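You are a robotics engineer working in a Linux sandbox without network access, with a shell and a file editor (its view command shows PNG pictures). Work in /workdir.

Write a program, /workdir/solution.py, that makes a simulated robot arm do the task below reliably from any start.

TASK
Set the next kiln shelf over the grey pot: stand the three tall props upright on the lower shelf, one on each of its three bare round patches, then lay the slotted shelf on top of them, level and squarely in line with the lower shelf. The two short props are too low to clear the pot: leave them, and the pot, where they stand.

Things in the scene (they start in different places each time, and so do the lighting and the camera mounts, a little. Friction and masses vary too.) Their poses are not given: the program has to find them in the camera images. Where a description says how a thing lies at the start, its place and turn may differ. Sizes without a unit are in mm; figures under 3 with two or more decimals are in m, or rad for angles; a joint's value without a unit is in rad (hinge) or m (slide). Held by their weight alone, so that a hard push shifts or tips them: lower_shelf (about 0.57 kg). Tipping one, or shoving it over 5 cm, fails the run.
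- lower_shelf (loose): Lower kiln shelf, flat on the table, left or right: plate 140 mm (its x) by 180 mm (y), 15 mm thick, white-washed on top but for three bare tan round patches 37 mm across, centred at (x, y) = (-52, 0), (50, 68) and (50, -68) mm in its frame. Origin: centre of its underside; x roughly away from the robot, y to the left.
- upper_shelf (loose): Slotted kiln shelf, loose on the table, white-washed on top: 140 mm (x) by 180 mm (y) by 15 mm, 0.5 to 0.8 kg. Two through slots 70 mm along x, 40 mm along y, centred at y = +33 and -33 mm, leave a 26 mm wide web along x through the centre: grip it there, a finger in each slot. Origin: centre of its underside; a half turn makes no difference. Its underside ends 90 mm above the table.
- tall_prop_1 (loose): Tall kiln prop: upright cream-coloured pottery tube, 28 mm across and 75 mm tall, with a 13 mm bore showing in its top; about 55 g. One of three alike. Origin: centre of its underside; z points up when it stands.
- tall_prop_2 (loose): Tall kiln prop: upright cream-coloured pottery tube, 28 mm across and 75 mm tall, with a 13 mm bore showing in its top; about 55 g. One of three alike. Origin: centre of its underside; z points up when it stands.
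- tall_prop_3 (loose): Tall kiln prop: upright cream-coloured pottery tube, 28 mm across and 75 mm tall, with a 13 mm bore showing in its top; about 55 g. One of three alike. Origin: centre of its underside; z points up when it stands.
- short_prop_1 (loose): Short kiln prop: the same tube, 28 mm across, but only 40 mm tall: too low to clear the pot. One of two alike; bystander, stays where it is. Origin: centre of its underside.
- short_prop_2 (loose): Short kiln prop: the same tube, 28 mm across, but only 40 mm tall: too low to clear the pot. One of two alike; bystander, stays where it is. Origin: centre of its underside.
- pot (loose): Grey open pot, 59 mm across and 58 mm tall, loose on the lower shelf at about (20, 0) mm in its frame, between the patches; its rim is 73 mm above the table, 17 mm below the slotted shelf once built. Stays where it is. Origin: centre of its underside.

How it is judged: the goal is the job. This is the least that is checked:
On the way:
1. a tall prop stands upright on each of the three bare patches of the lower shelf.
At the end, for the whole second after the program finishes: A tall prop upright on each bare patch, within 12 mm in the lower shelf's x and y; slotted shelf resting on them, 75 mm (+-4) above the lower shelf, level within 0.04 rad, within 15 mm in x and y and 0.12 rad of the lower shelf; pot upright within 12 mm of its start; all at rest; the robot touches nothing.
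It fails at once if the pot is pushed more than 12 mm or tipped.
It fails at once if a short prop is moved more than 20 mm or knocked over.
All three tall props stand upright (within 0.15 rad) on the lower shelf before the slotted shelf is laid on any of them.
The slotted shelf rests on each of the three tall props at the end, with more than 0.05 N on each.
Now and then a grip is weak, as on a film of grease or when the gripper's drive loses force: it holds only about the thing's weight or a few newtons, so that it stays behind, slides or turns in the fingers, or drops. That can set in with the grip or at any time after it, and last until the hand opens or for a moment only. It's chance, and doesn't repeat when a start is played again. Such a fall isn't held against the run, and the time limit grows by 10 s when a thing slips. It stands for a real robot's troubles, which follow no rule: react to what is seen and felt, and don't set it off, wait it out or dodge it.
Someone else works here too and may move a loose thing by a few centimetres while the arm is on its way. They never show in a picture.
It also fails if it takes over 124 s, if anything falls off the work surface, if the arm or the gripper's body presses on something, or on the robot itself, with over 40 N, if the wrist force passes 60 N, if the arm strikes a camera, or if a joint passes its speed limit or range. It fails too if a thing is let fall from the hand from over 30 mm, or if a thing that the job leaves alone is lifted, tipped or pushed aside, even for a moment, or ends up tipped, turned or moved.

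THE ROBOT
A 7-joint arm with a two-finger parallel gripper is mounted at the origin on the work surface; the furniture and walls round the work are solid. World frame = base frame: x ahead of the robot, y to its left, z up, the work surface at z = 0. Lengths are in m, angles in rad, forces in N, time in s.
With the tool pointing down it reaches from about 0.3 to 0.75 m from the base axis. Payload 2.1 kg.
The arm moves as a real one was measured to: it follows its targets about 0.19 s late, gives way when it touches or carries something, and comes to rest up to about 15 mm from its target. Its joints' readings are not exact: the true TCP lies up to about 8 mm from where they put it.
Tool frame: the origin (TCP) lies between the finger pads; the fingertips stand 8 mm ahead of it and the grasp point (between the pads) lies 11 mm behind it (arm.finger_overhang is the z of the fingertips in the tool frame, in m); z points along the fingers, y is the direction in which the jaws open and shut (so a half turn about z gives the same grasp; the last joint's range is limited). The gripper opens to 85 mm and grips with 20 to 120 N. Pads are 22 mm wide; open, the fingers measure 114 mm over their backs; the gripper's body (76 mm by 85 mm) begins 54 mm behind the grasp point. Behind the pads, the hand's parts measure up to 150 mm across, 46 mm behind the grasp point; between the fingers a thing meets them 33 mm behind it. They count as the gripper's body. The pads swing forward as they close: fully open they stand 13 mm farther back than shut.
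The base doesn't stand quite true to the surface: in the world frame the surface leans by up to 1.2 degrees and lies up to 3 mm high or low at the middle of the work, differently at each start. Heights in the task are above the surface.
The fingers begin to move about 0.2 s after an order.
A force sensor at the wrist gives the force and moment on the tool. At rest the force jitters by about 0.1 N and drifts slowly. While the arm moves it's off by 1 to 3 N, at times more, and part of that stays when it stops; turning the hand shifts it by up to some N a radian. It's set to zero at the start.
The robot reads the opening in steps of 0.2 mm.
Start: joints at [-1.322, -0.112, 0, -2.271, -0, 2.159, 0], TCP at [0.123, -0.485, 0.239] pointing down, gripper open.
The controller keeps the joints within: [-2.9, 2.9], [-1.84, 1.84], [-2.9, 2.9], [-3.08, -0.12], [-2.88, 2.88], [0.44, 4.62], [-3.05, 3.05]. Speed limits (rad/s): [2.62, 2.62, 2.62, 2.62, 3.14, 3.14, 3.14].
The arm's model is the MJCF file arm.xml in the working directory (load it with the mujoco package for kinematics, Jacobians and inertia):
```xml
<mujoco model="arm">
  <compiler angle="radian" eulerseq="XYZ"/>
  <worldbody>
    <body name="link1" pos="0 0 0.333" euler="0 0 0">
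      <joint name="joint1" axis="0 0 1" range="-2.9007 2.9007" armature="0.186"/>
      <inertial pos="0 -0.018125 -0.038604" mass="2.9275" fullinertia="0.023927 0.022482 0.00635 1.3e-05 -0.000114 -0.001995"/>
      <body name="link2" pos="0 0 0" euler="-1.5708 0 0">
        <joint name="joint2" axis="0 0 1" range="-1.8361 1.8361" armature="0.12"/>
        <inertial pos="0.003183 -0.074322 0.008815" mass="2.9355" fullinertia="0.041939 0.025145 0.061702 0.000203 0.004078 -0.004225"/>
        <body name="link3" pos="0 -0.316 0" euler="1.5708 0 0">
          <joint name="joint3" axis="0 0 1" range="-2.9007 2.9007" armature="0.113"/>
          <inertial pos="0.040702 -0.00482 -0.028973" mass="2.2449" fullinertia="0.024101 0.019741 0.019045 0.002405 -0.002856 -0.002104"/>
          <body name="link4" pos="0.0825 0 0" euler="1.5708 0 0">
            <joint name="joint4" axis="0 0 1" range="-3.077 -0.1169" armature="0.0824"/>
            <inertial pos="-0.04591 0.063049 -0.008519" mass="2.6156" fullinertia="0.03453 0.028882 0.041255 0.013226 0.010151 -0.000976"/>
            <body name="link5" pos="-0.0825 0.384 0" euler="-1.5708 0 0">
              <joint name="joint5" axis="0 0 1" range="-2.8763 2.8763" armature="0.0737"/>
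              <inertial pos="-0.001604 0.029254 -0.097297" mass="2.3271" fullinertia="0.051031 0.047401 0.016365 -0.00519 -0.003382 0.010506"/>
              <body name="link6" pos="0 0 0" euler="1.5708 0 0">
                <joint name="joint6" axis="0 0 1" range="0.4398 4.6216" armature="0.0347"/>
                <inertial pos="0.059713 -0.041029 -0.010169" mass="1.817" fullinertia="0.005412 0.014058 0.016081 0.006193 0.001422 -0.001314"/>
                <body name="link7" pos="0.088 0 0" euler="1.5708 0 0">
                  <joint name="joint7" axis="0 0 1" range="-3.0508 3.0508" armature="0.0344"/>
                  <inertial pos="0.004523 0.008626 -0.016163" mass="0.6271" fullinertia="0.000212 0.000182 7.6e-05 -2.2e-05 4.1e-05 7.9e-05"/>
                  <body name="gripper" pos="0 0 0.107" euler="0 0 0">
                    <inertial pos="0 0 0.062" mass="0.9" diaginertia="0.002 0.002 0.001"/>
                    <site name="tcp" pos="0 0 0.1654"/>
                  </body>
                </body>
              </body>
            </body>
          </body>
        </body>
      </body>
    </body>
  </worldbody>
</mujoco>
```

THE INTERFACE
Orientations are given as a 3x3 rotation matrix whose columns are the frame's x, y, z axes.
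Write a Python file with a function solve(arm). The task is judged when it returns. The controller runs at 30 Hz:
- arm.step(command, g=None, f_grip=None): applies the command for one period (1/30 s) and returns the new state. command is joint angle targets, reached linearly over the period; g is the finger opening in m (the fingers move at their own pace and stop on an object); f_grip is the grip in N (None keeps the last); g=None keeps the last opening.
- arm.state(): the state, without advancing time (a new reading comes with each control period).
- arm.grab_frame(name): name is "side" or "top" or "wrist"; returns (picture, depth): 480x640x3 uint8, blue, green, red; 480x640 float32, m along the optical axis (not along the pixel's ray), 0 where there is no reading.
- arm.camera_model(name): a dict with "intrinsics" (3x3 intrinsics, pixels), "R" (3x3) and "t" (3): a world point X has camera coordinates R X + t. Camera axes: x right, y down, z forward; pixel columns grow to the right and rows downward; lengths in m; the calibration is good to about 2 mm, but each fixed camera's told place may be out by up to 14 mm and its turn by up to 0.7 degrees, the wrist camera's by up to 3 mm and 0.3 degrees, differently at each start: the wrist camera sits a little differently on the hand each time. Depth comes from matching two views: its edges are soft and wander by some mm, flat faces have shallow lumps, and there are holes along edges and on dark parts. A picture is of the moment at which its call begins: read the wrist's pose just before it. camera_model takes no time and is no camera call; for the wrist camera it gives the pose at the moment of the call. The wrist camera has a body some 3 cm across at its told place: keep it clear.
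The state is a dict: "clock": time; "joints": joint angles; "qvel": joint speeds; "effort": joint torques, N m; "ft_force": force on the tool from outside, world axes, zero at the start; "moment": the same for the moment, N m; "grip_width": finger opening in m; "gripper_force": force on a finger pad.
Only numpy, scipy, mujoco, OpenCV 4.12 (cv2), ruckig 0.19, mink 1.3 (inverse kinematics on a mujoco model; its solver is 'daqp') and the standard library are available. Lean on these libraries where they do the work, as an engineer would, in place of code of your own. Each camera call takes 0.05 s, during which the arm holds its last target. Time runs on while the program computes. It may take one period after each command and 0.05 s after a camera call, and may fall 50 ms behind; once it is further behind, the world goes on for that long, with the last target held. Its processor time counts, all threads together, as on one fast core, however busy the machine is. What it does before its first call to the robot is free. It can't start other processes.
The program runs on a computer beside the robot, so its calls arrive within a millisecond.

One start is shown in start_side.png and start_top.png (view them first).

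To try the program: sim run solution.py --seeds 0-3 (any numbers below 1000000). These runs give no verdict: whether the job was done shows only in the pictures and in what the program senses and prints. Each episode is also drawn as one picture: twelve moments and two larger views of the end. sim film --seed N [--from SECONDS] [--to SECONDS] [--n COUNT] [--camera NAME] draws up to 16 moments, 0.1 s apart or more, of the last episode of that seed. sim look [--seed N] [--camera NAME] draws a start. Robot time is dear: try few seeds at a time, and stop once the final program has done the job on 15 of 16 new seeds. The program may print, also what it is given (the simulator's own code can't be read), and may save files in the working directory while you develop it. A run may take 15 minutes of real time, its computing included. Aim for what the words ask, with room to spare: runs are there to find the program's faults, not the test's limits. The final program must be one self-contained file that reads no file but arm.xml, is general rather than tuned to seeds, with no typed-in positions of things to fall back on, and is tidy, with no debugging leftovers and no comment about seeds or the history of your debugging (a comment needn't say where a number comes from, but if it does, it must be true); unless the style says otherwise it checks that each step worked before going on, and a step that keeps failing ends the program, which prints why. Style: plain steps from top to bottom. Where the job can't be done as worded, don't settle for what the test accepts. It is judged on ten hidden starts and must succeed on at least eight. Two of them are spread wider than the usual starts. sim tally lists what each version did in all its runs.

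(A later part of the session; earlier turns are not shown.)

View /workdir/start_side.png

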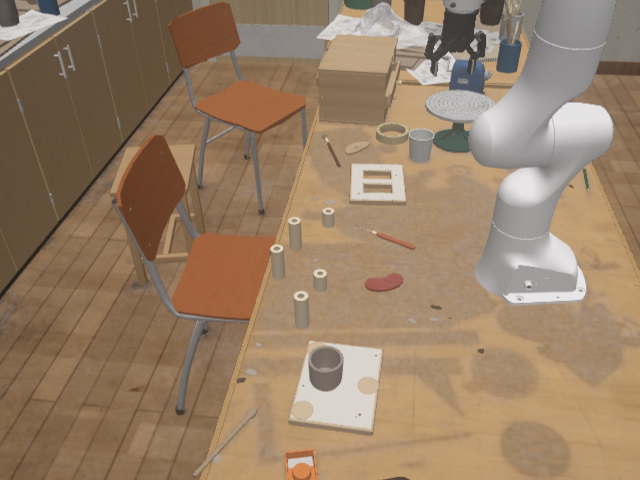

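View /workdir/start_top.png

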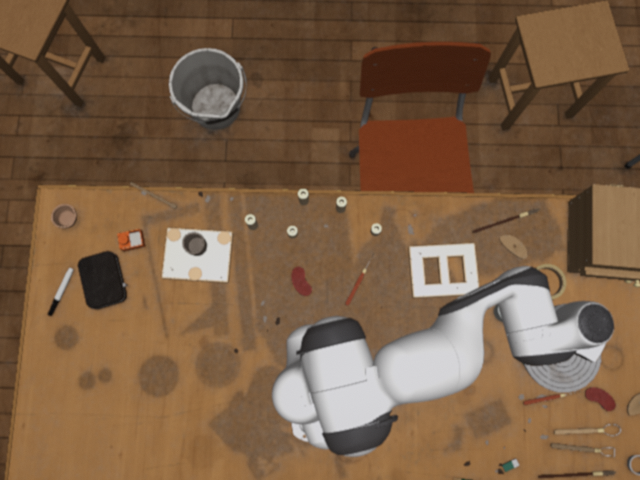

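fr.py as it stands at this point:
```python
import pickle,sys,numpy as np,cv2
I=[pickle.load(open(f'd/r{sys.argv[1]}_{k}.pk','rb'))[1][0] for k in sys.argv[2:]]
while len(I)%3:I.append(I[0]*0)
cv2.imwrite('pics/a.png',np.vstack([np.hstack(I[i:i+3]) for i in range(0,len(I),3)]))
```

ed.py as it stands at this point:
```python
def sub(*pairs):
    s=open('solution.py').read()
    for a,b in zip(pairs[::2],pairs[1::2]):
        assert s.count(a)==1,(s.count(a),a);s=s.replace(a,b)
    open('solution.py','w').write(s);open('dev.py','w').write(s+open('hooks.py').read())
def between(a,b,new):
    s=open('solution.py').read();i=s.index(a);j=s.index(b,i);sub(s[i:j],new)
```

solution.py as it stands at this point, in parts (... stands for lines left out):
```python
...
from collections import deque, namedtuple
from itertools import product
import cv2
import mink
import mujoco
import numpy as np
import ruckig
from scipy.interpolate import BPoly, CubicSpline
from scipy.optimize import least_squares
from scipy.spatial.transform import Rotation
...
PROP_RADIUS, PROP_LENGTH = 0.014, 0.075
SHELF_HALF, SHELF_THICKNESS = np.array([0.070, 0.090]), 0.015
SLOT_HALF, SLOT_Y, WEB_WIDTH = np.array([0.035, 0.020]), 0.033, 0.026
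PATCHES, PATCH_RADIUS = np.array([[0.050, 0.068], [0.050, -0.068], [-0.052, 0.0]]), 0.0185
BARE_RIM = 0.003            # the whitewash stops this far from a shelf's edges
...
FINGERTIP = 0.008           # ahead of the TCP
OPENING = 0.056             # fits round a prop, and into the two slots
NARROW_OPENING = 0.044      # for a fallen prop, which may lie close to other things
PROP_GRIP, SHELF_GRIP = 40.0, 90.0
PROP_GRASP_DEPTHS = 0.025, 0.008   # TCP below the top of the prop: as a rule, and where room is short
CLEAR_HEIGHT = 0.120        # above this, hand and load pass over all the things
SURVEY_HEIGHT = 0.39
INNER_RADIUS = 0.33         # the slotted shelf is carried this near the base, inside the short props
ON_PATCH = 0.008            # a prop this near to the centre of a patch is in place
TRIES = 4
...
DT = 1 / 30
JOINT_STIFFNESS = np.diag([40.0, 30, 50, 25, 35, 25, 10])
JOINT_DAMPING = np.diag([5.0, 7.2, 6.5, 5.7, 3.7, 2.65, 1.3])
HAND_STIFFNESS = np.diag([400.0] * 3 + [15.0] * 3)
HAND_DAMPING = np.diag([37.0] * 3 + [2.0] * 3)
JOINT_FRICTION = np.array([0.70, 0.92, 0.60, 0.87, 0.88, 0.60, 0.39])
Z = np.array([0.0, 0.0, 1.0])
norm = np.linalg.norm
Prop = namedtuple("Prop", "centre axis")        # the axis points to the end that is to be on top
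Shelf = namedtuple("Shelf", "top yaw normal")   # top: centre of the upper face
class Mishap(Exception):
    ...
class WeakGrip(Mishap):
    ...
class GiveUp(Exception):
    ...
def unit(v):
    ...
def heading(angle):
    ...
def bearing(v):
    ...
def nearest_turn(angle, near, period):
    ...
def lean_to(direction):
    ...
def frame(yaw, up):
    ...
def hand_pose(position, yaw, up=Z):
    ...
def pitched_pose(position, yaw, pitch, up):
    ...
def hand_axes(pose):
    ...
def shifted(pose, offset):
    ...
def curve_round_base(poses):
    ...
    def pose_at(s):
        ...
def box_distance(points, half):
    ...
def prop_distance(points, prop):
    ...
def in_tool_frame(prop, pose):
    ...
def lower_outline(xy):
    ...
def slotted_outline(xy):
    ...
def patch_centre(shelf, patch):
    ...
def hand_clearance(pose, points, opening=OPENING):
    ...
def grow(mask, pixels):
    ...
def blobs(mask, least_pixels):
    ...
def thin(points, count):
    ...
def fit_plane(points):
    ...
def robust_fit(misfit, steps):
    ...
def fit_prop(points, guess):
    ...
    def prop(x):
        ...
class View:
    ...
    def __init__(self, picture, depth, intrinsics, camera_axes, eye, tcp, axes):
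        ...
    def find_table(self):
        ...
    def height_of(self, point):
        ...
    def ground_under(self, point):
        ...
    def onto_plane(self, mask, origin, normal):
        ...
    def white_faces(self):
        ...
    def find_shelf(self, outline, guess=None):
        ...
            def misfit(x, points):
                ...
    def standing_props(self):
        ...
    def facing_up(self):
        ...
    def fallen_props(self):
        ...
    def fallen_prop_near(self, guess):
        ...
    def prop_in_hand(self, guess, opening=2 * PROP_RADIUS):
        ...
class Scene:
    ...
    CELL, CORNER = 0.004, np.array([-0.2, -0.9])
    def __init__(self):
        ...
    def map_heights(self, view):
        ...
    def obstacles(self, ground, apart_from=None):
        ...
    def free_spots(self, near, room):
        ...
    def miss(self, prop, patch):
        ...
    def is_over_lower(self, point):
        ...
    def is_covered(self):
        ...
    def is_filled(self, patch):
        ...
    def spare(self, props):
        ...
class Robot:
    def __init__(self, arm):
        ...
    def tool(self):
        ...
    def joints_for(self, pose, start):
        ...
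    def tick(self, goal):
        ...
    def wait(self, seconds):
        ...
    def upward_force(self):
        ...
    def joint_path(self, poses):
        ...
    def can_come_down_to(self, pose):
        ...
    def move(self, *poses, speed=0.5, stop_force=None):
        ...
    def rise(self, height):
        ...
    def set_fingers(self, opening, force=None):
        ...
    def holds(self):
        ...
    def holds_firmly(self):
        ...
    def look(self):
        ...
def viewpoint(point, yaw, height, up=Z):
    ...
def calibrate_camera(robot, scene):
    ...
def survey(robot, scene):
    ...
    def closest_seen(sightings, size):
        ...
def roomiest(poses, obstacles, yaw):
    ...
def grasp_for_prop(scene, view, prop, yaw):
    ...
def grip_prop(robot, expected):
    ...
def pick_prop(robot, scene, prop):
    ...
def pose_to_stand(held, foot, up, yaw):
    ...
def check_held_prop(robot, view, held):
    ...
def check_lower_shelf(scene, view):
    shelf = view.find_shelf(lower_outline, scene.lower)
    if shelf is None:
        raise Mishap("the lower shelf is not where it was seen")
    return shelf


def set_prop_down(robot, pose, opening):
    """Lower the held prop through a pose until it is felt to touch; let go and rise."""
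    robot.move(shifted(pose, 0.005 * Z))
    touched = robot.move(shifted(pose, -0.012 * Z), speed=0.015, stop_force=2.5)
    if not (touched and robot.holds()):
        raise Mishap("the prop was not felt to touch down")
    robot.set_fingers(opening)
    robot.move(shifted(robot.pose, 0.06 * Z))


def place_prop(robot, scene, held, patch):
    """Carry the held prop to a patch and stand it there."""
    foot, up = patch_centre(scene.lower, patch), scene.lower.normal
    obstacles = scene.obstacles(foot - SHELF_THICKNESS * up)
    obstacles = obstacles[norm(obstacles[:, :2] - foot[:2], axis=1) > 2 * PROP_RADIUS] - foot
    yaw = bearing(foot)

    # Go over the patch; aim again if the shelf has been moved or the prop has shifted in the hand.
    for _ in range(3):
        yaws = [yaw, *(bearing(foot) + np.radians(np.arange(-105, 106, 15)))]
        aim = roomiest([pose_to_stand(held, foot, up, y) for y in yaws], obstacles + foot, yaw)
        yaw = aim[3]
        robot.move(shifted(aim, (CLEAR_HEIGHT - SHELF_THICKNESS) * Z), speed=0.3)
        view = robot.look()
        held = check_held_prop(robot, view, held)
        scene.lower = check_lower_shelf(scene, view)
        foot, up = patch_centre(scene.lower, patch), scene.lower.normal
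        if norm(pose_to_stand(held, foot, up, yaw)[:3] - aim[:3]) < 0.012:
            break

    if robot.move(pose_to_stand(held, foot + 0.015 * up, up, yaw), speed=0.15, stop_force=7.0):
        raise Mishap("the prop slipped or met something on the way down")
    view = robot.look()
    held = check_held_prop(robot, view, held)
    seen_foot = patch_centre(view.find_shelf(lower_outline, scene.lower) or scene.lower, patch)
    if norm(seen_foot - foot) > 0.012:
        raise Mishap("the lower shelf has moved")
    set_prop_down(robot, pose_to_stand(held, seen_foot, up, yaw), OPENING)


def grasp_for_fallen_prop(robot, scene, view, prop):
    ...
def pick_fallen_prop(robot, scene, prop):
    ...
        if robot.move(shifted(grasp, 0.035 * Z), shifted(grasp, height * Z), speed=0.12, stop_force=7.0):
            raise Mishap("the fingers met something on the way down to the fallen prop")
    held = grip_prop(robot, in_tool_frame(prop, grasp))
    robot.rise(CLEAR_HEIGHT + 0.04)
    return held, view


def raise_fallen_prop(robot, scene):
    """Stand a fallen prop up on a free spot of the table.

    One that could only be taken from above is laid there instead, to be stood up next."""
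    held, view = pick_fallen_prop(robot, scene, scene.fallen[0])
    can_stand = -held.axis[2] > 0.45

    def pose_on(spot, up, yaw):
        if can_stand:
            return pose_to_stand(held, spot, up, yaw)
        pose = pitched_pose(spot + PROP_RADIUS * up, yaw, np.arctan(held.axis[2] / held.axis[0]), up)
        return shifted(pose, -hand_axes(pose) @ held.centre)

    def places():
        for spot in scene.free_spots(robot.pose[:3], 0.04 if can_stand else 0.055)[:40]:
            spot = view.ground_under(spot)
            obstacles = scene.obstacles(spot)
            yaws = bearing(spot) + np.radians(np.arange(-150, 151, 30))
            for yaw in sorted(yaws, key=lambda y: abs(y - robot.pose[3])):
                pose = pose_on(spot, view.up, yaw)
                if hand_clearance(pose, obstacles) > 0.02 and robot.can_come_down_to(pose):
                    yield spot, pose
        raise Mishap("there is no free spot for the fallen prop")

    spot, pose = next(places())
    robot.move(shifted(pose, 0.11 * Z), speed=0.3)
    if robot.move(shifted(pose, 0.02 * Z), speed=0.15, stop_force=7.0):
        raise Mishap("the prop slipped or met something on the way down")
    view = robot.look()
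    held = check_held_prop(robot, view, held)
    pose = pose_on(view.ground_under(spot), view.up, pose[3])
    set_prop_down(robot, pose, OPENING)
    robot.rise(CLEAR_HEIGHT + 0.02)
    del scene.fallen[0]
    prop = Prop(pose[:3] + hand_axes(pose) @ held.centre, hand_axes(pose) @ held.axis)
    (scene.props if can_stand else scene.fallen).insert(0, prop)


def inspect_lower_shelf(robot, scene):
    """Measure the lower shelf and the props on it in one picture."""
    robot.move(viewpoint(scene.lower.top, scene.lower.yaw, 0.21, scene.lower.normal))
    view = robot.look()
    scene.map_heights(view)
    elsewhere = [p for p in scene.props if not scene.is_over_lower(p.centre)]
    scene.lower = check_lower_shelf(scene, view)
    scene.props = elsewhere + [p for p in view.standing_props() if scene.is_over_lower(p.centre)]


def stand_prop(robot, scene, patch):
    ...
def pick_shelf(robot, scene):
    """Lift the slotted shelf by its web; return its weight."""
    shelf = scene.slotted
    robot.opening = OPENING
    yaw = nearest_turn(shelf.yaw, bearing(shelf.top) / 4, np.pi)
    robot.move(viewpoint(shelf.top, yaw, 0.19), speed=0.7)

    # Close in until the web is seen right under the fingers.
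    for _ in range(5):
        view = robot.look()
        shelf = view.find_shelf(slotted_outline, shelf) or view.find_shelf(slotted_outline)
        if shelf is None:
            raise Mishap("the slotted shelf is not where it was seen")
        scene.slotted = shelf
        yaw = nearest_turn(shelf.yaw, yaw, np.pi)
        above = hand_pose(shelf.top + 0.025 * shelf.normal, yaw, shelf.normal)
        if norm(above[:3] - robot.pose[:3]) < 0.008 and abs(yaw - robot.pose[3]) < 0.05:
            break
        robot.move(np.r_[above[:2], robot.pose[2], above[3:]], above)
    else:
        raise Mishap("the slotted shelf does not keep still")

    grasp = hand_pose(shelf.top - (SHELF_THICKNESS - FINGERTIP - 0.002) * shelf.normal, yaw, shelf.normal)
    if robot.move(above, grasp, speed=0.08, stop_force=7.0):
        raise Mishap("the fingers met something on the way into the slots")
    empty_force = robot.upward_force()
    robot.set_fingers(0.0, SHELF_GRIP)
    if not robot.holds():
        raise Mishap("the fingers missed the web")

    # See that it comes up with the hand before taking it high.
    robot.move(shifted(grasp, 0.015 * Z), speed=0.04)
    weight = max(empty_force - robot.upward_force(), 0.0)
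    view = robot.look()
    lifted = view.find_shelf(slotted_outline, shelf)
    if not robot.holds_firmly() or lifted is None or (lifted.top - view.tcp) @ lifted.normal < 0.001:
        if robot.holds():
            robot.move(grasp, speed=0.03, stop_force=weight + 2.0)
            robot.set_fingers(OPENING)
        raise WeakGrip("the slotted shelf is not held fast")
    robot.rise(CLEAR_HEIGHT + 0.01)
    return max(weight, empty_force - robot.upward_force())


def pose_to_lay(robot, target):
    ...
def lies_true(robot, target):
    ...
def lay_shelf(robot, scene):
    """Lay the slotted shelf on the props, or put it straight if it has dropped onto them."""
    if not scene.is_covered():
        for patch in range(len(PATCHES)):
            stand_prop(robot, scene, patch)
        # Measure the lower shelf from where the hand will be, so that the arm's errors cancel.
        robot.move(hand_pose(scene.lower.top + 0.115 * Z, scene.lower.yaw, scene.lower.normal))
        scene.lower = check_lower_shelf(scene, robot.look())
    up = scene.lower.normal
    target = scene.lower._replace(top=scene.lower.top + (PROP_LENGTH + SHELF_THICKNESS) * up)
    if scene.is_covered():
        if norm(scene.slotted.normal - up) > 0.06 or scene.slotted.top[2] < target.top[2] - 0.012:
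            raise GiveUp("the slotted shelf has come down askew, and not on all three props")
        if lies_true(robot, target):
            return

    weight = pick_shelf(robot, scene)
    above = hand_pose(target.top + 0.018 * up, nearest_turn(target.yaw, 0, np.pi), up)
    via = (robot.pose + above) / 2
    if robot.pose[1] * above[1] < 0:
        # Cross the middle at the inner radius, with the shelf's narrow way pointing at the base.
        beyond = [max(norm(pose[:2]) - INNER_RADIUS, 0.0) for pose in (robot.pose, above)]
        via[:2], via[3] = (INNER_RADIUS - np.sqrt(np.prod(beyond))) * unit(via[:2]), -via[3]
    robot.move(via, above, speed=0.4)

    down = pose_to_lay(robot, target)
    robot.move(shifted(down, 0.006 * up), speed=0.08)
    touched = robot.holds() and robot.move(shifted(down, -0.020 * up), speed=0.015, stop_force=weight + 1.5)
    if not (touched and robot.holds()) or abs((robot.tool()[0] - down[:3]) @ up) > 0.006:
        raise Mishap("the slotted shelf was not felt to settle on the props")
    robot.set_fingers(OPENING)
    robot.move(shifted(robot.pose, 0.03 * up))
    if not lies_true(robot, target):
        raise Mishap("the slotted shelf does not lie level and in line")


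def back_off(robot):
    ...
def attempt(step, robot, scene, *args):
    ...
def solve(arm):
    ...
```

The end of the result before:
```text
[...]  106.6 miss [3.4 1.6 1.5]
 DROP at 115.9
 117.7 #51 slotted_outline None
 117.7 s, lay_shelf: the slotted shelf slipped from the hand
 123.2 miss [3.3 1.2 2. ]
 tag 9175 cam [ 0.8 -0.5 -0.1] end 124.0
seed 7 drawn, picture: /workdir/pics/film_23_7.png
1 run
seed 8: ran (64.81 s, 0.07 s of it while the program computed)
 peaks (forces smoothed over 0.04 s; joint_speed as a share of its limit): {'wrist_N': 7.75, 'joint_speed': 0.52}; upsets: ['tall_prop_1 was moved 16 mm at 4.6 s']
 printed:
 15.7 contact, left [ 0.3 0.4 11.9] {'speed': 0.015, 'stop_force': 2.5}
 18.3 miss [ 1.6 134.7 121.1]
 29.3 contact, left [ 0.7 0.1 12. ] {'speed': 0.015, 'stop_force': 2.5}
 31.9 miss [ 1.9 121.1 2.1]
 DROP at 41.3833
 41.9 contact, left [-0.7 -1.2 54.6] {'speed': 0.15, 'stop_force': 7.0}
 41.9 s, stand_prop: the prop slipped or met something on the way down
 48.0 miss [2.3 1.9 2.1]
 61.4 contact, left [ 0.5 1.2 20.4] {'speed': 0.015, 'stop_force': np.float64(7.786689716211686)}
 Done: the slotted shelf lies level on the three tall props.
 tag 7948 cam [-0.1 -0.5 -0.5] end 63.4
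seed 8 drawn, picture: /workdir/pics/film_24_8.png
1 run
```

```bash
cd /workdir; head -24 o7; sim film --seed 7 --from 16 --to 70 --n 16 --camera side >/dev/null; cp $(ls -t pics/part* | head -1) pics/b.png; python3 fr.py 9175 9 10 11 13 14 15 16 19 28
```

View /workdir/pics/a.png

```text
seed 7: stopped at 124.01 s: out of time (124.01 s)
 peaks (forces smoothed over 0.04 s; joint_speed as a share of its limit): {'wrist_N': 7.23, 'joint_speed': 0.53}
 printed:
 8.1 #5 inhand (([-1.1, 0.3, 12.7]), ([ 6.1, -0. , -1000. ])) w 55.9
 DROP at 10.2167
 9.5 #6 inhand (([-1.1, -0.1, 12.8]), ([ 5.2, -2.3, -1000. ])) w 25.7
 12.5 s, stand_prop: the prop slipped from the hand
 22.6 #13 inhand (([ 5.1, -0.1, 3.3]), ([-1000. , 6.4, -0.7])) w 25.2
 26.4 #14 inhand (([ 5.2, -0.1, 3.3]), ([-1000. , 8.3, -1. ])) w 25.2
 27.9 contact, left [ 1. -0.2 11.6] {'speed': 0.015, 'stop_force': 2.5}
 36.6 #18 inhand (([ 3.3, -0.1, 3.3]), ([-1000. , 5.8, -5.6])) w 25.2
 40.6 #19 inhand (([ 3.3, -0. , 3.3]), ([-1000. , 3.9, -5.5])) w 25.2
 42.1 contact, left [ 0.6 0.7 11.6] {'speed': 0.015, 'stop_force': 2.5}
 50.5 #23 inhand (([ 3.6, -0.3, 12.8]), ([ 0.3, -1.7, -1000. ])) w 55.9
 52.3 #24 inhand (([ 0.8, -0.1, 13. ]), ([ -0.6, 2.9, -1000. ])) w 25.7
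 55.7 #25 inhand (([ 0.7, -0. , 13. ]), ([ -0.8, -0. , -1000. ])) w 25.7
 55.7 #25 lower_outline (([ 3.3, 9.5, -1.3]), 13, ([ 0.1, -2.9]))
 57.0 #26 inhand (([ 0.8, -0.2, 13. ]), ([ -3.9, 6.2, -1000. ])) w 25.7
 57.0 #26 lower_outline (([1. , 3.4, 0.4]), 4, ([-1.4, -2.7]))
 58.4 contact, left [ 0.7 -0.5 11.7] {'speed': 0.015, 'stop_force': 2.5}
 61.1 #27 lower_outline (([ 0.1, -0.6, 1.5]), -3, ([-3.1, -1. ]))
 61.1 miss [135.5 1.2 121.4]
 69.2 #31 inhand (([-3.9, 0.1, 0.8]), ([-703.3, -3.9, -710.8])) w 25.2
 74.5 #32 inhand (([-3.8, -0.3, 0.8]), ([-706. , 6.3, -708.2])) w 25.2
```

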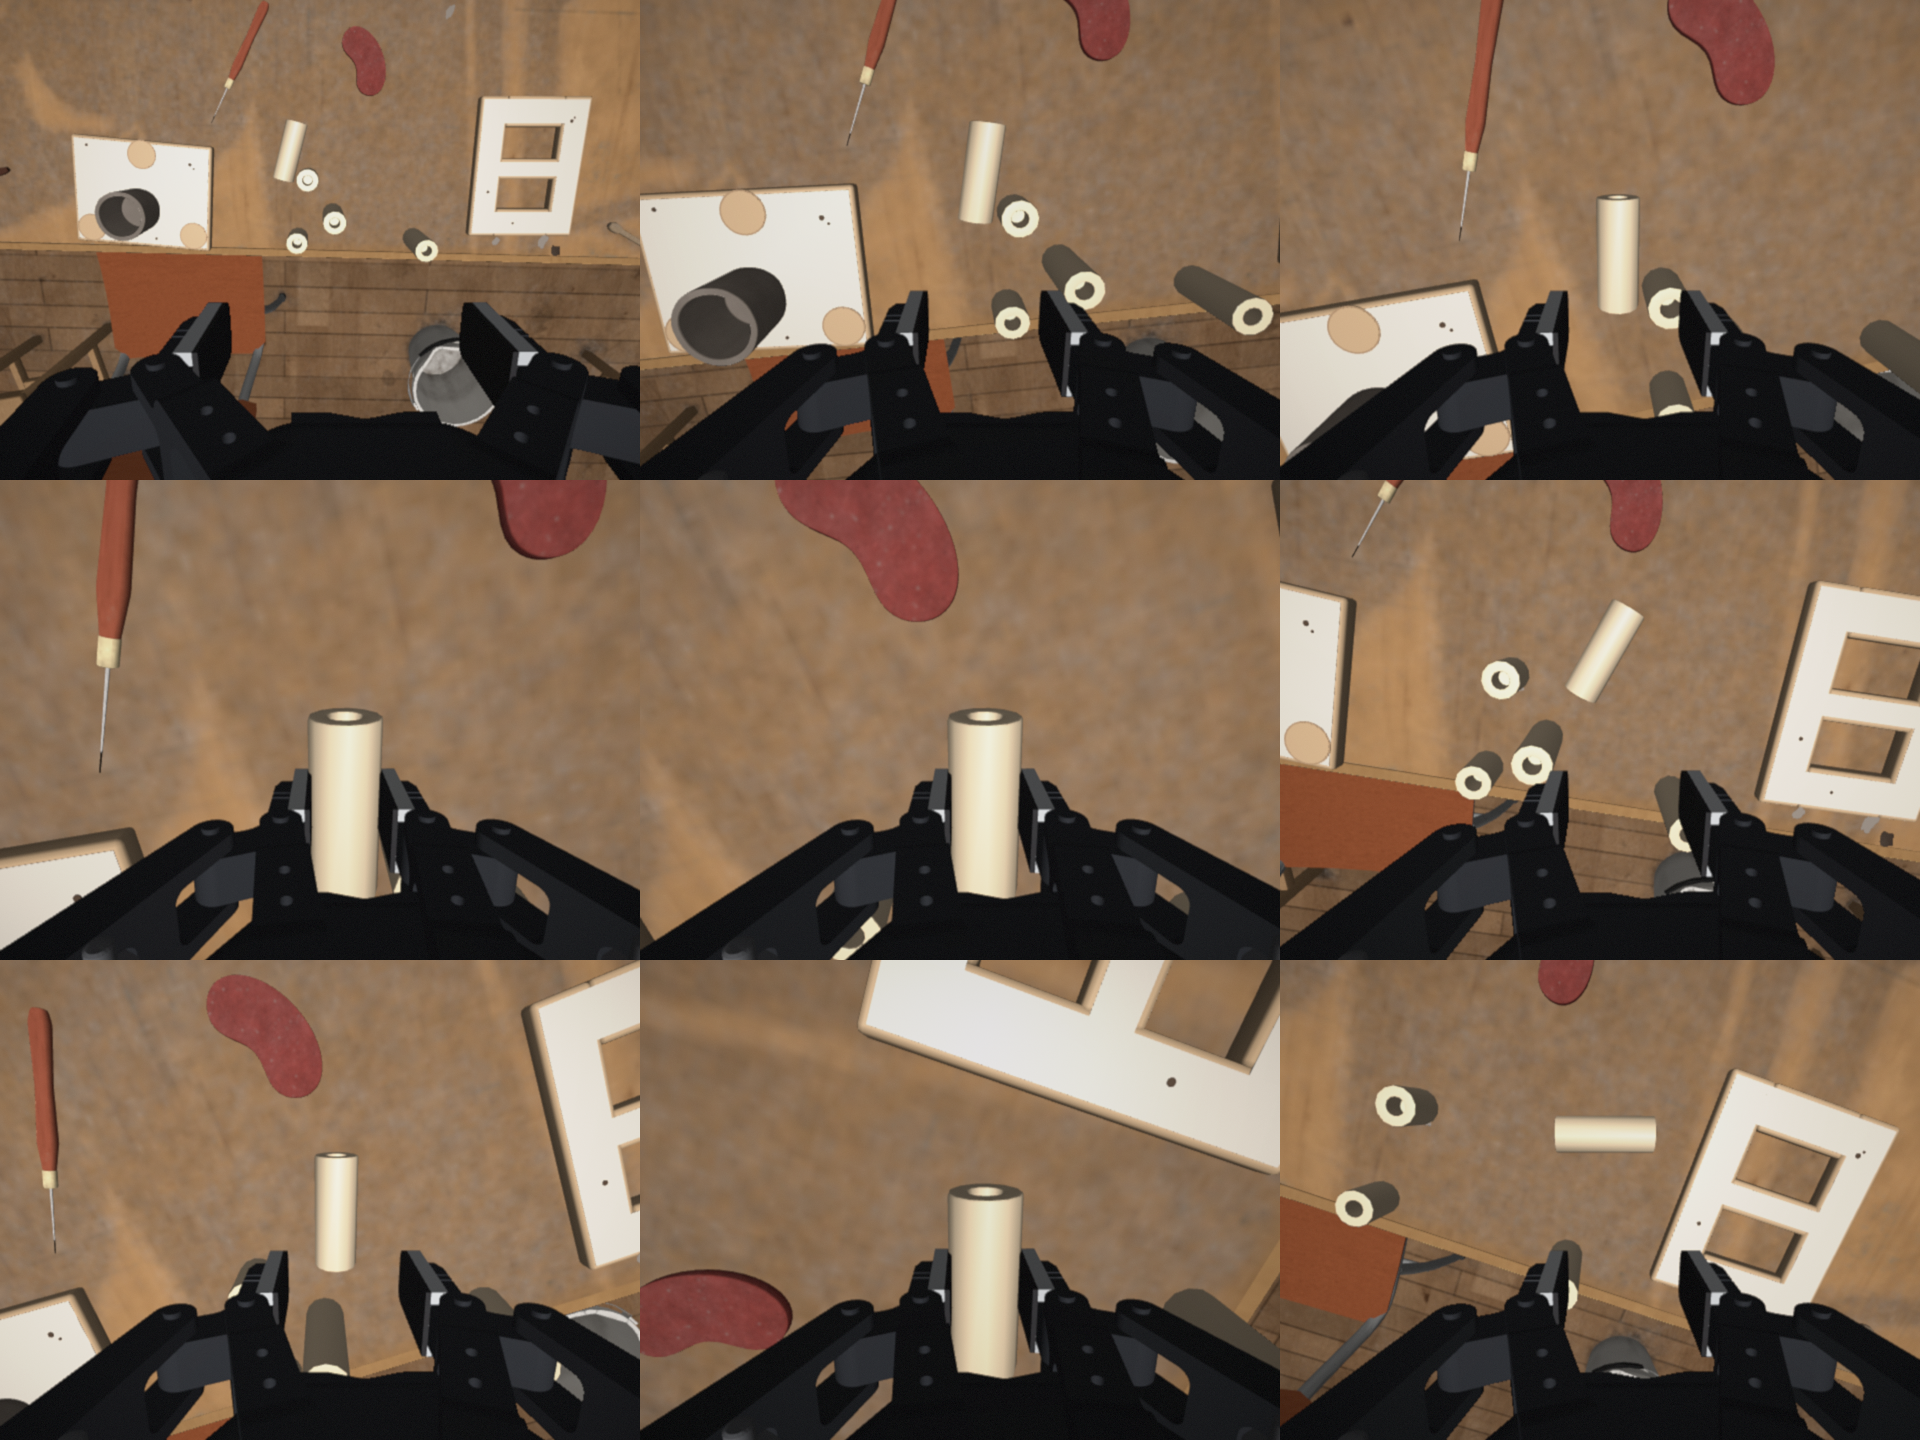

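```bash
cd /workdir; python3 - <<'E'
from ed import *
between("def raise_fallen_prop","def inspect_lower",'''def can_stand(held):
    """Whether the held prop can be stood up without the hand leaning down to the table."""
    return -held.axis[2] > 0.45


def pose_to_rest(held, spot, up, yaw):
    """Hand pose that stands the held prop on a spot if it can, and else lays it there."""
    if can_stand(held):
        return pose_to_stand(held, spot, up, yaw)
    pose = pitched_pose(spot + PROP_RADIUS * up, yaw, np.arctan(held.axis[2] / held.axis[0]), up)
    return shifted(pose, -hand_axes(pose) @ held.centre)


def resting_place(robot, scene, view, held):
    """The nearest free spot for the held prop, and the hand pose there.

    A prop that must lie goes crosswise to the arm, with room for a leaning grasp."""
    turns = np.radians(np.arange(-150, 151, 30) if can_stand(held) else [-90, 90])
    for spot in scene.free_spots(robot.pose[:3], 0.04 if can_stand(held) else 0.05)[:60]:
        spot = view.ground_under(spot)
        obstacles = scene.obstacles(spot)
        for yaw in sorted(bearing(spot) + turns, key=lambda y: abs(y - robot.pose[3])):
            pose = pose_to_rest(held, spot, view.up, yaw)
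            room = hand_clearance(pose, obstacles)
            if not can_stand(held):
                leaning = [pitched_pose(pose[:3], yaw, pitch, Z) for pitch in (-np.pi / 4, np.pi / 4)]
                room = min(room, max(hand_clearance(grasp, obstacles) for grasp in leaning))
            if room > 0.016 and robot.can_come_down_to(pose):
                return spot, pose
    raise Mishap("there is no free spot for the fallen prop")


def raise_fallen_prop(robot, scene):
    """Stand a fallen prop up on a free spot of the table.

    One that could only be taken from above is laid there instead, to be stood up next."""
    held, view = pick_fallen_prop(robot, scene, scene.fallen[0])
    spot, pose = resting_place(robot, scene, view, held)
    robot.move(shifted(pose, 0.12 * Z), speed=0.3)
    if robot.move(shifted(pose, 0.02 * Z), speed=0.15, stop_force=7.0):
        raise Mishap("the prop slipped or met something on the way down")
    view = robot.look()
    held = check_held_prop(robot, view, held)
    pose = pose_to_rest(held, view.ground_under(spot), view.up, pose[3])
    set_prop_down(robot, pose)
    robot.rise(CLEAR_HEIGHT + 0.02)
    del scene.fallen[0]
    prop = Prop(pose[:3] + hand_axes(pose) @ held.centre, hand_axes(pose) @ held.axis)
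    (scene.props if can_stand(held) else scene.fallen).insert(0, prop)


''')
sub("def set_prop_down(robot, pose, opening):","def set_prop_down(robot, pose):",
"    robot.set_fingers(opening)\n","    robot.set_fingers(OPENING)\n",
"seen_foot, up, yaw), OPENING)","seen_foot, up, yaw))")
E
sed -n '/- the steps/,$p' solution.py; awk 'length>110' solution.py; wc -l solution.py
```

```text
# ---------------------------------------------------------------- the steps

def viewpoint(point, yaw, height, up=Z):
    """Hand pose from which the camera sees a point clear of the fingers."""
    return hand_pose(np.r_[point[:2], height] + 0.045 * heading(yaw), yaw, up)


def calibrate_camera(robot, scene):
    """Correct the wrist camera's told place by where it sees the open finger pads."""
    view = robot.look()
    x, y, z = view.in_hand[view.sound & ~view.beyond_hand].T
    half_gap = robot.state["grip_width"] / 2
    pads = (np.abs(z + 0.025) < 0.01) & (np.abs(np.abs(y) - half_gap - 0.002) < 0.008)
    inner_faces = [y[pads & (x > -0.004) & (side * y > 0)] for side in (-1, 1)]
    if min(map(len, inner_faces)) < 30:
        raise Mishap("the camera does not see the finger pads")
    middle = np.mean([np.median(face) for face in inner_faces])
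    within = np.abs(np.abs(y - middle) - half_gap - 0.003) < 0.0015
    front = np.median(x[pads & within])
    back_end = np.median(z[within & (np.abs(x - front - 0.004) < 0.002) & (np.abs(z + 0.043) < 0.006)])
    error = np.array([front + 0.011, middle, back_end + 0.043])
    robot.camera_offset = -np.clip(np.nan_to_num(error), -0.004, 0.004)


def survey(robot, scene):
    """Sweep the camera over the work, wider if need be, until the shelves and tall props are found."""
    robot.opening = 0.085
    side = np.copysign(1, robot.pose[1])
    lower, slotted, standing, fallen = [], [], [], []

    def closest_seen(sightings, size):
        """Each thing once, as it was seen from nearest by."""
        things = []
        for thing, _ in sorted(sightings, key=lambda s: norm(s[0][0] - s[1])):
            if all(norm(thing[0] - other[0]) > size for other in things):
                things.append(thing)
        return things

    stations = [(0.43, 0.55), (0.43, 0.0), (0.43, -0.55), (0.42, -1.1), (0.33, 0.0), (0.42, 1.1)]
    for count, (radius, angle) in enumerate(stations, 1):
        station = hand_pose(radius * heading(side * angle) + SURVEY_HEIGHT * Z, 0.55 * side * angle)
        robot.move(np.r_[robot.pose[:2], SURVEY_HEIGHT, robot.pose[3], 0, 0], station, speed=0.9)
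        view = robot.look()
        scene.map_heights(view)
        for sightings, found in ((lower, [view.find_shelf(lower_outline)]),
                                 (slotted, [view.find_shelf(slotted_outline)]),
                                 (standing, view.standing_props()), (fallen, view.fallen_props())):
            sightings += [(thing, view.eye) for thing in found if thing]
        scene.lower = closest_seen(lower, 1.0)[0] if lower else scene.lower
        scene.slotted = closest_seen(slotted, 1.0)[0] if slotted else scene.slotted
        scene.props, scene.fallen = closest_seen(standing, 0.026), closest_seen(fallen, 0.026)
        del scene.fallen[max(0, len(PATCHES) - len(scene.props)):]
        if slotted and scene.lower and scene.is_covered():
            return
        if lower and slotted and len(scene.props + scene.fallen) >= len(PATCHES) and count >= 2:
            return
    raise Mishap("the two shelves and the three tall props are not all to be seen")


def roomiest(poses, obstacles, yaw):
    """The pose that leaves the hand enough room, with the least turn from a yaw."""
    return max(poses, key=lambda p: min(hand_clearance(p, obstacles), 0.018) - 0.002 * abs(p[3] - yaw))


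def grasp_for_prop(scene, view, prop, yaw):
    obstacles = scene.obstacles(view.ground_under(prop.centre), apart_from=prop)
    yaws = [yaw, *(bearing(prop.centre) + np.radians(np.arange(-90, 91, 15)))]
    for depth in PROP_GRASP_DEPTHS:
        tcp = prop.centre + (PROP_LENGTH / 2 - depth) * prop.axis
        grasp = roomiest([hand_pose(tcp, y, prop.axis) for y in yaws], obstacles, yaw)
        if hand_clearance(grasp, obstacles) > 0.003:
            return grasp
    raise Mishap("there is no room for the fingers round the prop")


def grip_prop(robot, expected):
    """Shut the fingers on a prop and see that it comes up with them; return how it sits in the hand."""
    grasp = robot.pose
    robot.set_fingers(0.0, PROP_GRIP)
    if not robot.holds():
        raise Mishap("the fingers missed the prop")
    robot.move(shifted(grasp, 0.012 * Z))
    held = robot.look().prop_in_hand(expected)
    came_up = held is not None and hand_axes(grasp)[2] @ (held.centre - expected.centre) > -0.006
    if not (came_up and robot.holds_firmly()):
        robot.move(grasp, speed=0.03, stop_force=3.0)
        robot.set_fingers(NARROW_OPENING)
        raise WeakGrip("the prop is not held fast")
    return held


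def pick_prop(robot, scene, prop):
    """Lift a standing prop; return how it sits in the hand."""
    others = [p for p in scene.props if p is not prop]
    robot.opening = OPENING
    robot.move(viewpoint(prop.centre, bearing(prop.centre), CLEAR_HEIGHT + 0.04))

    # Close in until the prop is seen right under the fingers.
    for _ in range(5):
        view = robot.look()
        scene.map_heights(view)
        near = [p for p in scene.spare(view.standing_props()) if norm(p.centre - prop.centre) < 0.08]
        if not near:
            robot.move(viewpoint(prop.centre, robot.pose[3], CLEAR_HEIGHT + 0.10))
            continue
        prop = min(near, key=lambda p: norm(p.centre - prop.centre))
        grasp = grasp_for_prop(scene, view, prop, robot.pose[3])
        above = shifted(grasp, (CLEAR_HEIGHT - view.height_of(grasp[:3])) * view.up)
        if norm(above[:3] - robot.pose[:3]) < 0.005 and abs(above[3] - robot.pose[3]) < 0.1:
            break
        robot.move(above)
    else:
        raise Mishap("the prop is not where it was seen")

    if robot.move(above, grasp, speed=0.15, stop_force=7.0):
        raise Mishap("the fingers met something on the way down to the prop")
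    expected = in_tool_frame(prop, grasp)
    between = robot.look().prop_in_hand(expected, OPENING)
    if between is None or norm(between.centre - expected.centre) > 0.015:
        raise Mishap("the prop is not between the fingers")
    grasp = shifted(grasp, hand_axes(grasp) @ (between.centre * [1, 1, 0]))
    if norm(between.centre[:2]) > 0.0015:
        robot.move(grasp)
    held = grip_prop(robot, expected)
    scene.props = others
    robot.move(shifted(grasp, (CLEAR_HEIGHT + PROP_LENGTH / 2 - view.height_of(prop.centre)) * Z))
    return held


def pose_to_stand(held, foot, up, yaw):
    """Hand pose that stands the held prop upright with its foot on a point."""
    pose = pitched_pose(foot + PROP_LENGTH / 2 * up, yaw, np.arctan2(held.axis[0], -held.axis[2]), up)
    return shifted(pose, -hand_axes(pose) @ held.centre)


def check_held_prop(robot, view, held):
    held = view.prop_in_hand(held) if robot.holds() else None
    if held is None:
        raise Mishap("the prop slipped from the hand")
    return held


def check_lower_shelf(scene, view):
    shelf = view.find_shelf(lower_outline, scene.lower)
    if shelf is None:
        raise Mishap("the lower shelf is not where it was seen")
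    return shelf


def set_prop_down(robot, pose):
    """Lower the held prop through a pose until it is felt to touch; let go and rise."""
    robot.move(shifted(pose, 0.005 * Z))
    touched = robot.move(shifted(pose, -0.012 * Z), speed=0.015, stop_force=2.5)
    if not (touched and robot.holds()):
        raise Mishap("the prop was not felt to touch down")
    robot.set_fingers(OPENING)
    robot.move(shifted(robot.pose, 0.06 * Z))


def place_prop(robot, scene, held, patch):
    """Carry the held prop to a patch and stand it there."""
    foot, up = patch_centre(scene.lower, patch), scene.lower.normal
    obstacles = scene.obstacles(foot - SHELF_THICKNESS * up)
    obstacles = obstacles[norm(obstacles[:, :2] - foot[:2], axis=1) > 2 * PROP_RADIUS] - foot
    yaw = bearing(foot)

    # Go over the patch; aim again if the shelf has been moved or the prop has shifted in the hand.
    for _ in range(3):
        yaws = [yaw, *(bearing(foot) + np.radians(np.arange(-105, 106, 15)))]
        aim = roomiest([pose_to_stand(held, foot, up, y) for y in yaws], obstacles + foot, yaw)
        yaw = aim[3]
        robot.move(shifted(aim, (CLEAR_HEIGHT - SHELF_THICKNESS) * Z), speed=0.3)
        view = robot.look()
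        held = check_held_prop(robot, view, held)
        scene.lower = check_lower_shelf(scene, view)
        foot, up = patch_centre(scene.lower, patch), scene.lower.normal
        if norm(pose_to_stand(held, foot, up, yaw)[:3] - aim[:3]) < 0.012:
            break

    if robot.move(pose_to_stand(held, foot + 0.015 * up, up, yaw), speed=0.15, stop_force=7.0):
        raise Mishap("the prop slipped or met something on the way down")
    view = robot.look()
    held = check_held_prop(robot, view, held)
    seen_foot = patch_centre(view.find_shelf(lower_outline, scene.lower) or scene.lower, patch)
    if norm(seen_foot - foot) > 0.012:
        raise Mishap("the lower shelf has moved")
    set_prop_down(robot, pose_to_stand(held, seen_foot, up, yaw))


def grasp_for_fallen_prop(robot, scene, view, prop):
    """A grasp that leans towards one end, and the prop with its axis to that end.

    Where there is no room to lean, the grasp is from straight above."""
    obstacles = scene.obstacles(view.ground_under(prop.centre), apart_from=prop)
    choices = []
    for axis, flip, lean, along in product((prop.axis, -prop.axis), (1, -1), (0.78, 0.6, 0), (0.005, 0.02)):
        yaw = nearest_turn(bearing(-flip * axis), bearing(prop.centre), 2 * np.pi)
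        grasp = pitched_pose(prop.centre + along * axis + 0.003 * Z, yaw, flip * lean, view.up)
        room = hand_clearance(grasp, obstacles, NARROW_OPENING)
        merit = min(room, 0.008) + 0.006 * (lean + axis[2]) + 0.0005 * (flip - abs(yaw - bearing(grasp)))
        if room > 0:
            choices.append((merit, grasp, Prop(prop.centre, axis)))
    for _, grasp, prop in sorted(choices, key=lambda choice: -choice[0]):
        if robot.can_come_down_to(grasp):
            return grasp, prop
    raise Mishap("the fallen prop lies where the hand cannot take it")


def pick_fallen_prop(robot, scene, prop):
    """Lift a prop that lies on its side; return how it sits in the hand, and the last view."""
    robot.opening = NARROW_OPENING
    robot.move(viewpoint(prop.centre, bearing(prop.centre), CLEAR_HEIGHT + 0.06))
    view = robot.look()
    scene.map_heights(view)
    near = [p for p in view.fallen_props() if norm(p.centre - prop.centre) < 0.06]
    if not near:
        raise Mishap("the fallen prop is not where it was seen")
    grasp, prop = grasp_for_fallen_prop(robot, scene, view, near[0])

    robot.move(shifted(grasp, (CLEAR_HEIGHT - view.height_of(prop.centre)) * Z))
    for height in (0.035, 0.0):
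        seen = robot.look().fallen_prop_near(prop)
        if seen is None:
            raise Mishap("the fallen prop has rolled away")
        sideways = np.cross(prop.axis, np.cross(seen.centre - prop.centre, prop.axis))
        grasp, prop = shifted(grasp, sideways), Prop(prop.centre + sideways, prop.axis)
        if robot.move(shifted(grasp, 0.035 * Z), shifted(grasp, height * Z), speed=0.12, stop_force=7.0):
            raise Mishap("the fingers met something on the way down to the fallen prop")
    held = grip_prop(robot, in_tool_frame(prop, grasp))
    robot.rise(CLEAR_HEIGHT + 0.04)
    return held, view


def can_stand(held):
    """Whether the held prop can be stood up without the hand leaning down to the table."""
    return -held.axis[2] > 0.45


def pose_to_rest(held, spot, up, yaw):
    """Hand pose that stands the held prop on a spot if it can, and else lays it there."""
    if can_stand(held):
        return pose_to_stand(held, spot, up, yaw)
    pose = pitched_pose(spot + PROP_RADIUS * up, yaw, np.arctan(held.axis[2] / held.axis[0]), up)
    return shifted(pose, -hand_axes(pose) @ held.centre)


def resting_place(robot, scene, view, held):
    """The nearest free spot for the held prop, and the hand pose there.

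    A prop that must lie goes crosswise to the arm, with room for a leaning grasp."""
    turns = np.radians(np.arange(-150, 151, 30) if can_stand(held) else [-90, 90])
    for spot in scene.free_spots(robot.pose[:3], 0.04 if can_stand(held) else 0.05)[:60]:
        spot = view.ground_under(spot)
        obstacles = scene.obstacles(spot)
        for yaw in sorted(bearing(spot) + turns, key=lambda y: abs(y - robot.pose[3])):
            pose = pose_to_rest(held, spot, view.up, yaw)
            room = hand_clearance(pose, obstacles)
            if not can_stand(held):
                leaning = [pitched_pose(pose[:3], yaw, pitch, Z) for pitch in (-np.pi / 4, np.pi / 4)]
                room = min(room, max(hand_clearance(grasp, obstacles) for grasp in leaning))
            if room > 0.016 and robot.can_come_down_to(pose):
                return spot, pose
    raise Mishap("there is no free spot for the fallen prop")


def raise_fallen_prop(robot, scene):
    """Stand a fallen prop up on a free spot of the table.

    One that could only be taken from above is laid there instead, to be stood up next."""
    held, view = pick_fallen_prop(robot, scene, scene.fallen[0])
    spot, pose = resting_place(robot, scene, view, held)
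    robot.move(shifted(pose, 0.12 * Z), speed=0.3)
    if robot.move(shifted(pose, 0.02 * Z), speed=0.15, stop_force=7.0):
        raise Mishap("the prop slipped or met something on the way down")
    view = robot.look()
    held = check_held_prop(robot, view, held)
    pose = pose_to_rest(held, view.ground_under(spot), view.up, pose[3])
    set_prop_down(robot, pose)
    robot.rise(CLEAR_HEIGHT + 0.02)
    del scene.fallen[0]
    prop = Prop(pose[:3] + hand_axes(pose) @ held.centre, hand_axes(pose) @ held.axis)
    (scene.props if can_stand(held) else scene.fallen).insert(0, prop)


def inspect_lower_shelf(robot, scene):
    """Measure the lower shelf and the props on it in one picture."""
    robot.move(viewpoint(scene.lower.top, scene.lower.yaw, 0.21, scene.lower.normal))
    view = robot.look()
    scene.map_heights(view)
    elsewhere = [p for p in scene.props if not scene.is_over_lower(p.centre)]
    scene.lower = check_lower_shelf(scene, view)
    scene.props = elsewhere + [p for p in view.standing_props() if scene.is_over_lower(p.centre)]


def stand_prop(robot, scene, patch):
    """See to it that a tall prop stands on a patch."""
    if scene.is_filled(patch):
        return
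    for _ in range(2 * len(scene.fallen)):
        if scene.fallen:
            raise_fallen_prop(robot, scene)
    spare = scene.spare(scene.props)
    if not spare:
        raise Mishap("no spare tall prop is to be seen")
    held = pick_prop(robot, scene, min(spare, key=lambda p: scene.miss(p, patch)))
    place_prop(robot, scene, held, patch)
    inspect_lower_shelf(robot, scene)
    if not scene.is_filled(patch):
        raise Mishap("the prop does not stand on its patch")


def pick_shelf(robot, scene):
    """Lift the slotted shelf by its web; return its weight."""
    shelf = scene.slotted
    robot.opening = OPENING
    yaw = nearest_turn(shelf.yaw, bearing(shelf.top) / 4, np.pi)
    robot.move(viewpoint(shelf.top, yaw, 0.19), speed=0.7)

    # Close in until the web is seen right under the fingers.
    for _ in range(5):
        view = robot.look()
        shelf = view.find_shelf(slotted_outline, shelf) or view.find_shelf(slotted_outline)
        if shelf is None:
            raise Mishap("the slotted shelf is not where it was seen")
        scene.slotted = shelf
        yaw = nearest_turn(shelf.yaw, yaw, np.pi)
        above = hand_pose(shelf.top + 0.025 * shelf.normal, yaw, shelf.normal)
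        if norm(above[:3] - robot.pose[:3]) < 0.008 and abs(yaw - robot.pose[3]) < 0.05:
            break
        robot.move(np.r_[above[:2], robot.pose[2], above[3:]], above)
    else:
        raise Mishap("the slotted shelf does not keep still")

    grasp = hand_pose(shelf.top - (SHELF_THICKNESS - FINGERTIP - 0.002) * shelf.normal, yaw, shelf.normal)
    if robot.move(above, grasp, speed=0.08, stop_force=7.0):
        raise Mishap("the fingers met something on the way into the slots")
    empty_force = robot.upward_force()
    robot.set_fingers(0.0, SHELF_GRIP)
    if not robot.holds():
        raise Mishap("the fingers missed the web")

    # See that it comes up with the hand before taking it high.
    robot.move(shifted(grasp, 0.015 * Z), speed=0.04)
    weight = max(empty_force - robot.upward_force(), 0.0)
    view = robot.look()
    lifted = view.find_shelf(slotted_outline, shelf)
    if not robot.holds_firmly() or lifted is None or (lifted.top - view.tcp) @ lifted.normal < 0.001:
        if robot.holds():
            robot.move(grasp, speed=0.03, stop_force=weight + 2.0)
            robot.set_fingers(OPENING)
        raise WeakGrip("the slotted shelf is not held fast")
    robot.rise(CLEAR_HEIGHT + 0.01)
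    return max(weight, empty_force - robot.upward_force())


def pose_to_lay(robot, target):
    """Look how the slotted shelf sits in the hand; return the hand pose that puts it on a target."""
    view = robot.look()
    held = view.find_shelf(slotted_outline, Shelf(view.tcp, robot.pose[3], Z))
    if held is None or not robot.holds():
        raise Mishap("the slotted shelf slipped from the hand")
    yaw = nearest_turn(target.yaw, held.yaw, np.pi)
    turn = frame(yaw, target.normal) @ frame(held.yaw, held.normal).T
    axes = turn @ view.axes
    return hand_pose(target.top + turn @ (view.tcp - held.top),
                     nearest_turn(bearing(axes[:, 0]), robot.pose[3], 2 * np.pi), -axes[:, 2])


def lies_true(robot, target):
    """Look whether the slotted shelf lies level, at its height and in line."""
    robot.move(hand_pose(target.top + 0.05 * Z, target.yaw, target.normal))
    view = robot.look()
    laid = view.find_shelf(slotted_outline, target)
    return (laid is not None and norm(laid.top - target.top) < 0.008 and abs(laid.yaw - target.yaw) < 0.05
            and abs(laid.top[2] - target.top[2]) < 0.003 and norm(laid.normal - target.normal) < 0.02)


def lay_shelf(robot, scene):
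    """Lay the slotted shelf on the props, or put it straight if it has dropped onto them."""
    if not scene.is_covered():
        for patch in range(len(PATCHES)):
            stand_prop(robot, scene, patch)
        # Measure the lower shelf from where the hand will be, so that the arm's errors cancel.
        robot.move(hand_pose(scene.lower.top + 0.115 * Z, scene.lower.yaw, scene.lower.normal))
        scene.lower = check_lower_shelf(scene, robot.look())
    up = scene.lower.normal
    target = scene.lower._replace(top=scene.lower.top + (PROP_LENGTH + SHELF_THICKNESS) * up)
    if scene.is_covered():
        if norm(scene.slotted.normal - up) > 0.06 or scene.slotted.top[2] < target.top[2] - 0.012:
            raise GiveUp("the slotted shelf has come down askew, and not on all three props")
        if lies_true(robot, target):
            return

    weight = pick_shelf(robot, scene)
    above = hand_pose(target.top + 0.018 * up, nearest_turn(target.yaw, 0, np.pi), up)
    via = (robot.pose + above) / 2
    if robot.pose[1] * above[1] < 0:
        # Cross the middle at the inner radius, with the shelf's narrow way pointing at the base.
        beyond = [max(norm(pose[:2]) - INNER_RADIUS, 0.0) for pose in (robot.pose, above)]
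        via[:2], via[3] = (INNER_RADIUS - np.sqrt(np.prod(beyond))) * unit(via[:2]), -via[3]
    robot.move(via, above, speed=0.4)

    down = pose_to_lay(robot, target)
    robot.move(shifted(down, 0.006 * up), speed=0.08)
    touched = robot.holds() and robot.move(shifted(down, -0.020 * up), speed=0.015, stop_force=weight + 1.5)
    if not (touched and robot.holds()) or abs((robot.tool()[0] - down[:3]) @ up) > 0.006:
        raise Mishap("the slotted shelf was not felt to settle on the props")
    robot.set_fingers(OPENING)
    robot.move(shifted(robot.pose, 0.03 * up))
    if not lies_true(robot, target):
        raise Mishap("the slotted shelf does not lie level and in line")


def back_off(robot):
    """Set down whatever is still in the hand, let go and rise clear."""
    if robot.holds():
        robot.move(shifted(robot.pose, -robot.pose[2] * Z), speed=0.04, stop_force=4.0)
    if robot.opening == 0.0 and robot.state["grip_width"] > 0.01:
        robot.set_fingers(min(robot.state["grip_width"] + 0.02, 0.085))
    robot.rise(max(CLEAR_HEIGHT + 0.02, min(robot.pose[2] + 0.05, SURVEY_HEIGHT)))


def attempt(step, robot, scene, *args):
    """Do a step; after a mishap, look the work over afresh and try again."""
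    last = None
    for _ in range(TRIES):
        try:
            if last:
                back_off(robot)
            if last and scene.lower and step is not survey and not isinstance(last, WeakGrip):
                survey(robot, scene)
                if not scene.is_covered() and any(scene.is_over_lower(p.centre) for p in scene.props):
                    inspect_lower_shelf(robot, scene)
            return step(robot, scene, *args)
        except Mishap as mishap:
            last = mishap
            print(f"{robot.state['clock']:.1f} s, {step.__name__}: {mishap}")
    raise GiveUp(f"{step.__name__} failed {TRIES} times, the last time because {last}")


def solve(arm):
    cv2.setNumThreads(1)
    robot, scene = Robot(arm), Scene()
    try:
        # 1. Find the things.
        attempt(calibrate_camera, robot, scene)
        attempt(survey, robot, scene)

        # 2. Stand a tall prop on each patch, the one farthest to the side first.
        for patch in sorted(range(len(PATCHES)), key=lambda i: -abs(patch_centre(scene.lower, i)[1])):
            attempt(stand_prop, robot, scene, patch)

        # 3. Lay the slotted shelf on them.
        attempt(lay_shelf, robot, scene)
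        print("Done: the slotted shelf lies level on the three tall props.")
    except GiveUp as reason:
        print(f"Stopped: {reason}.")
1015 solution.py
```

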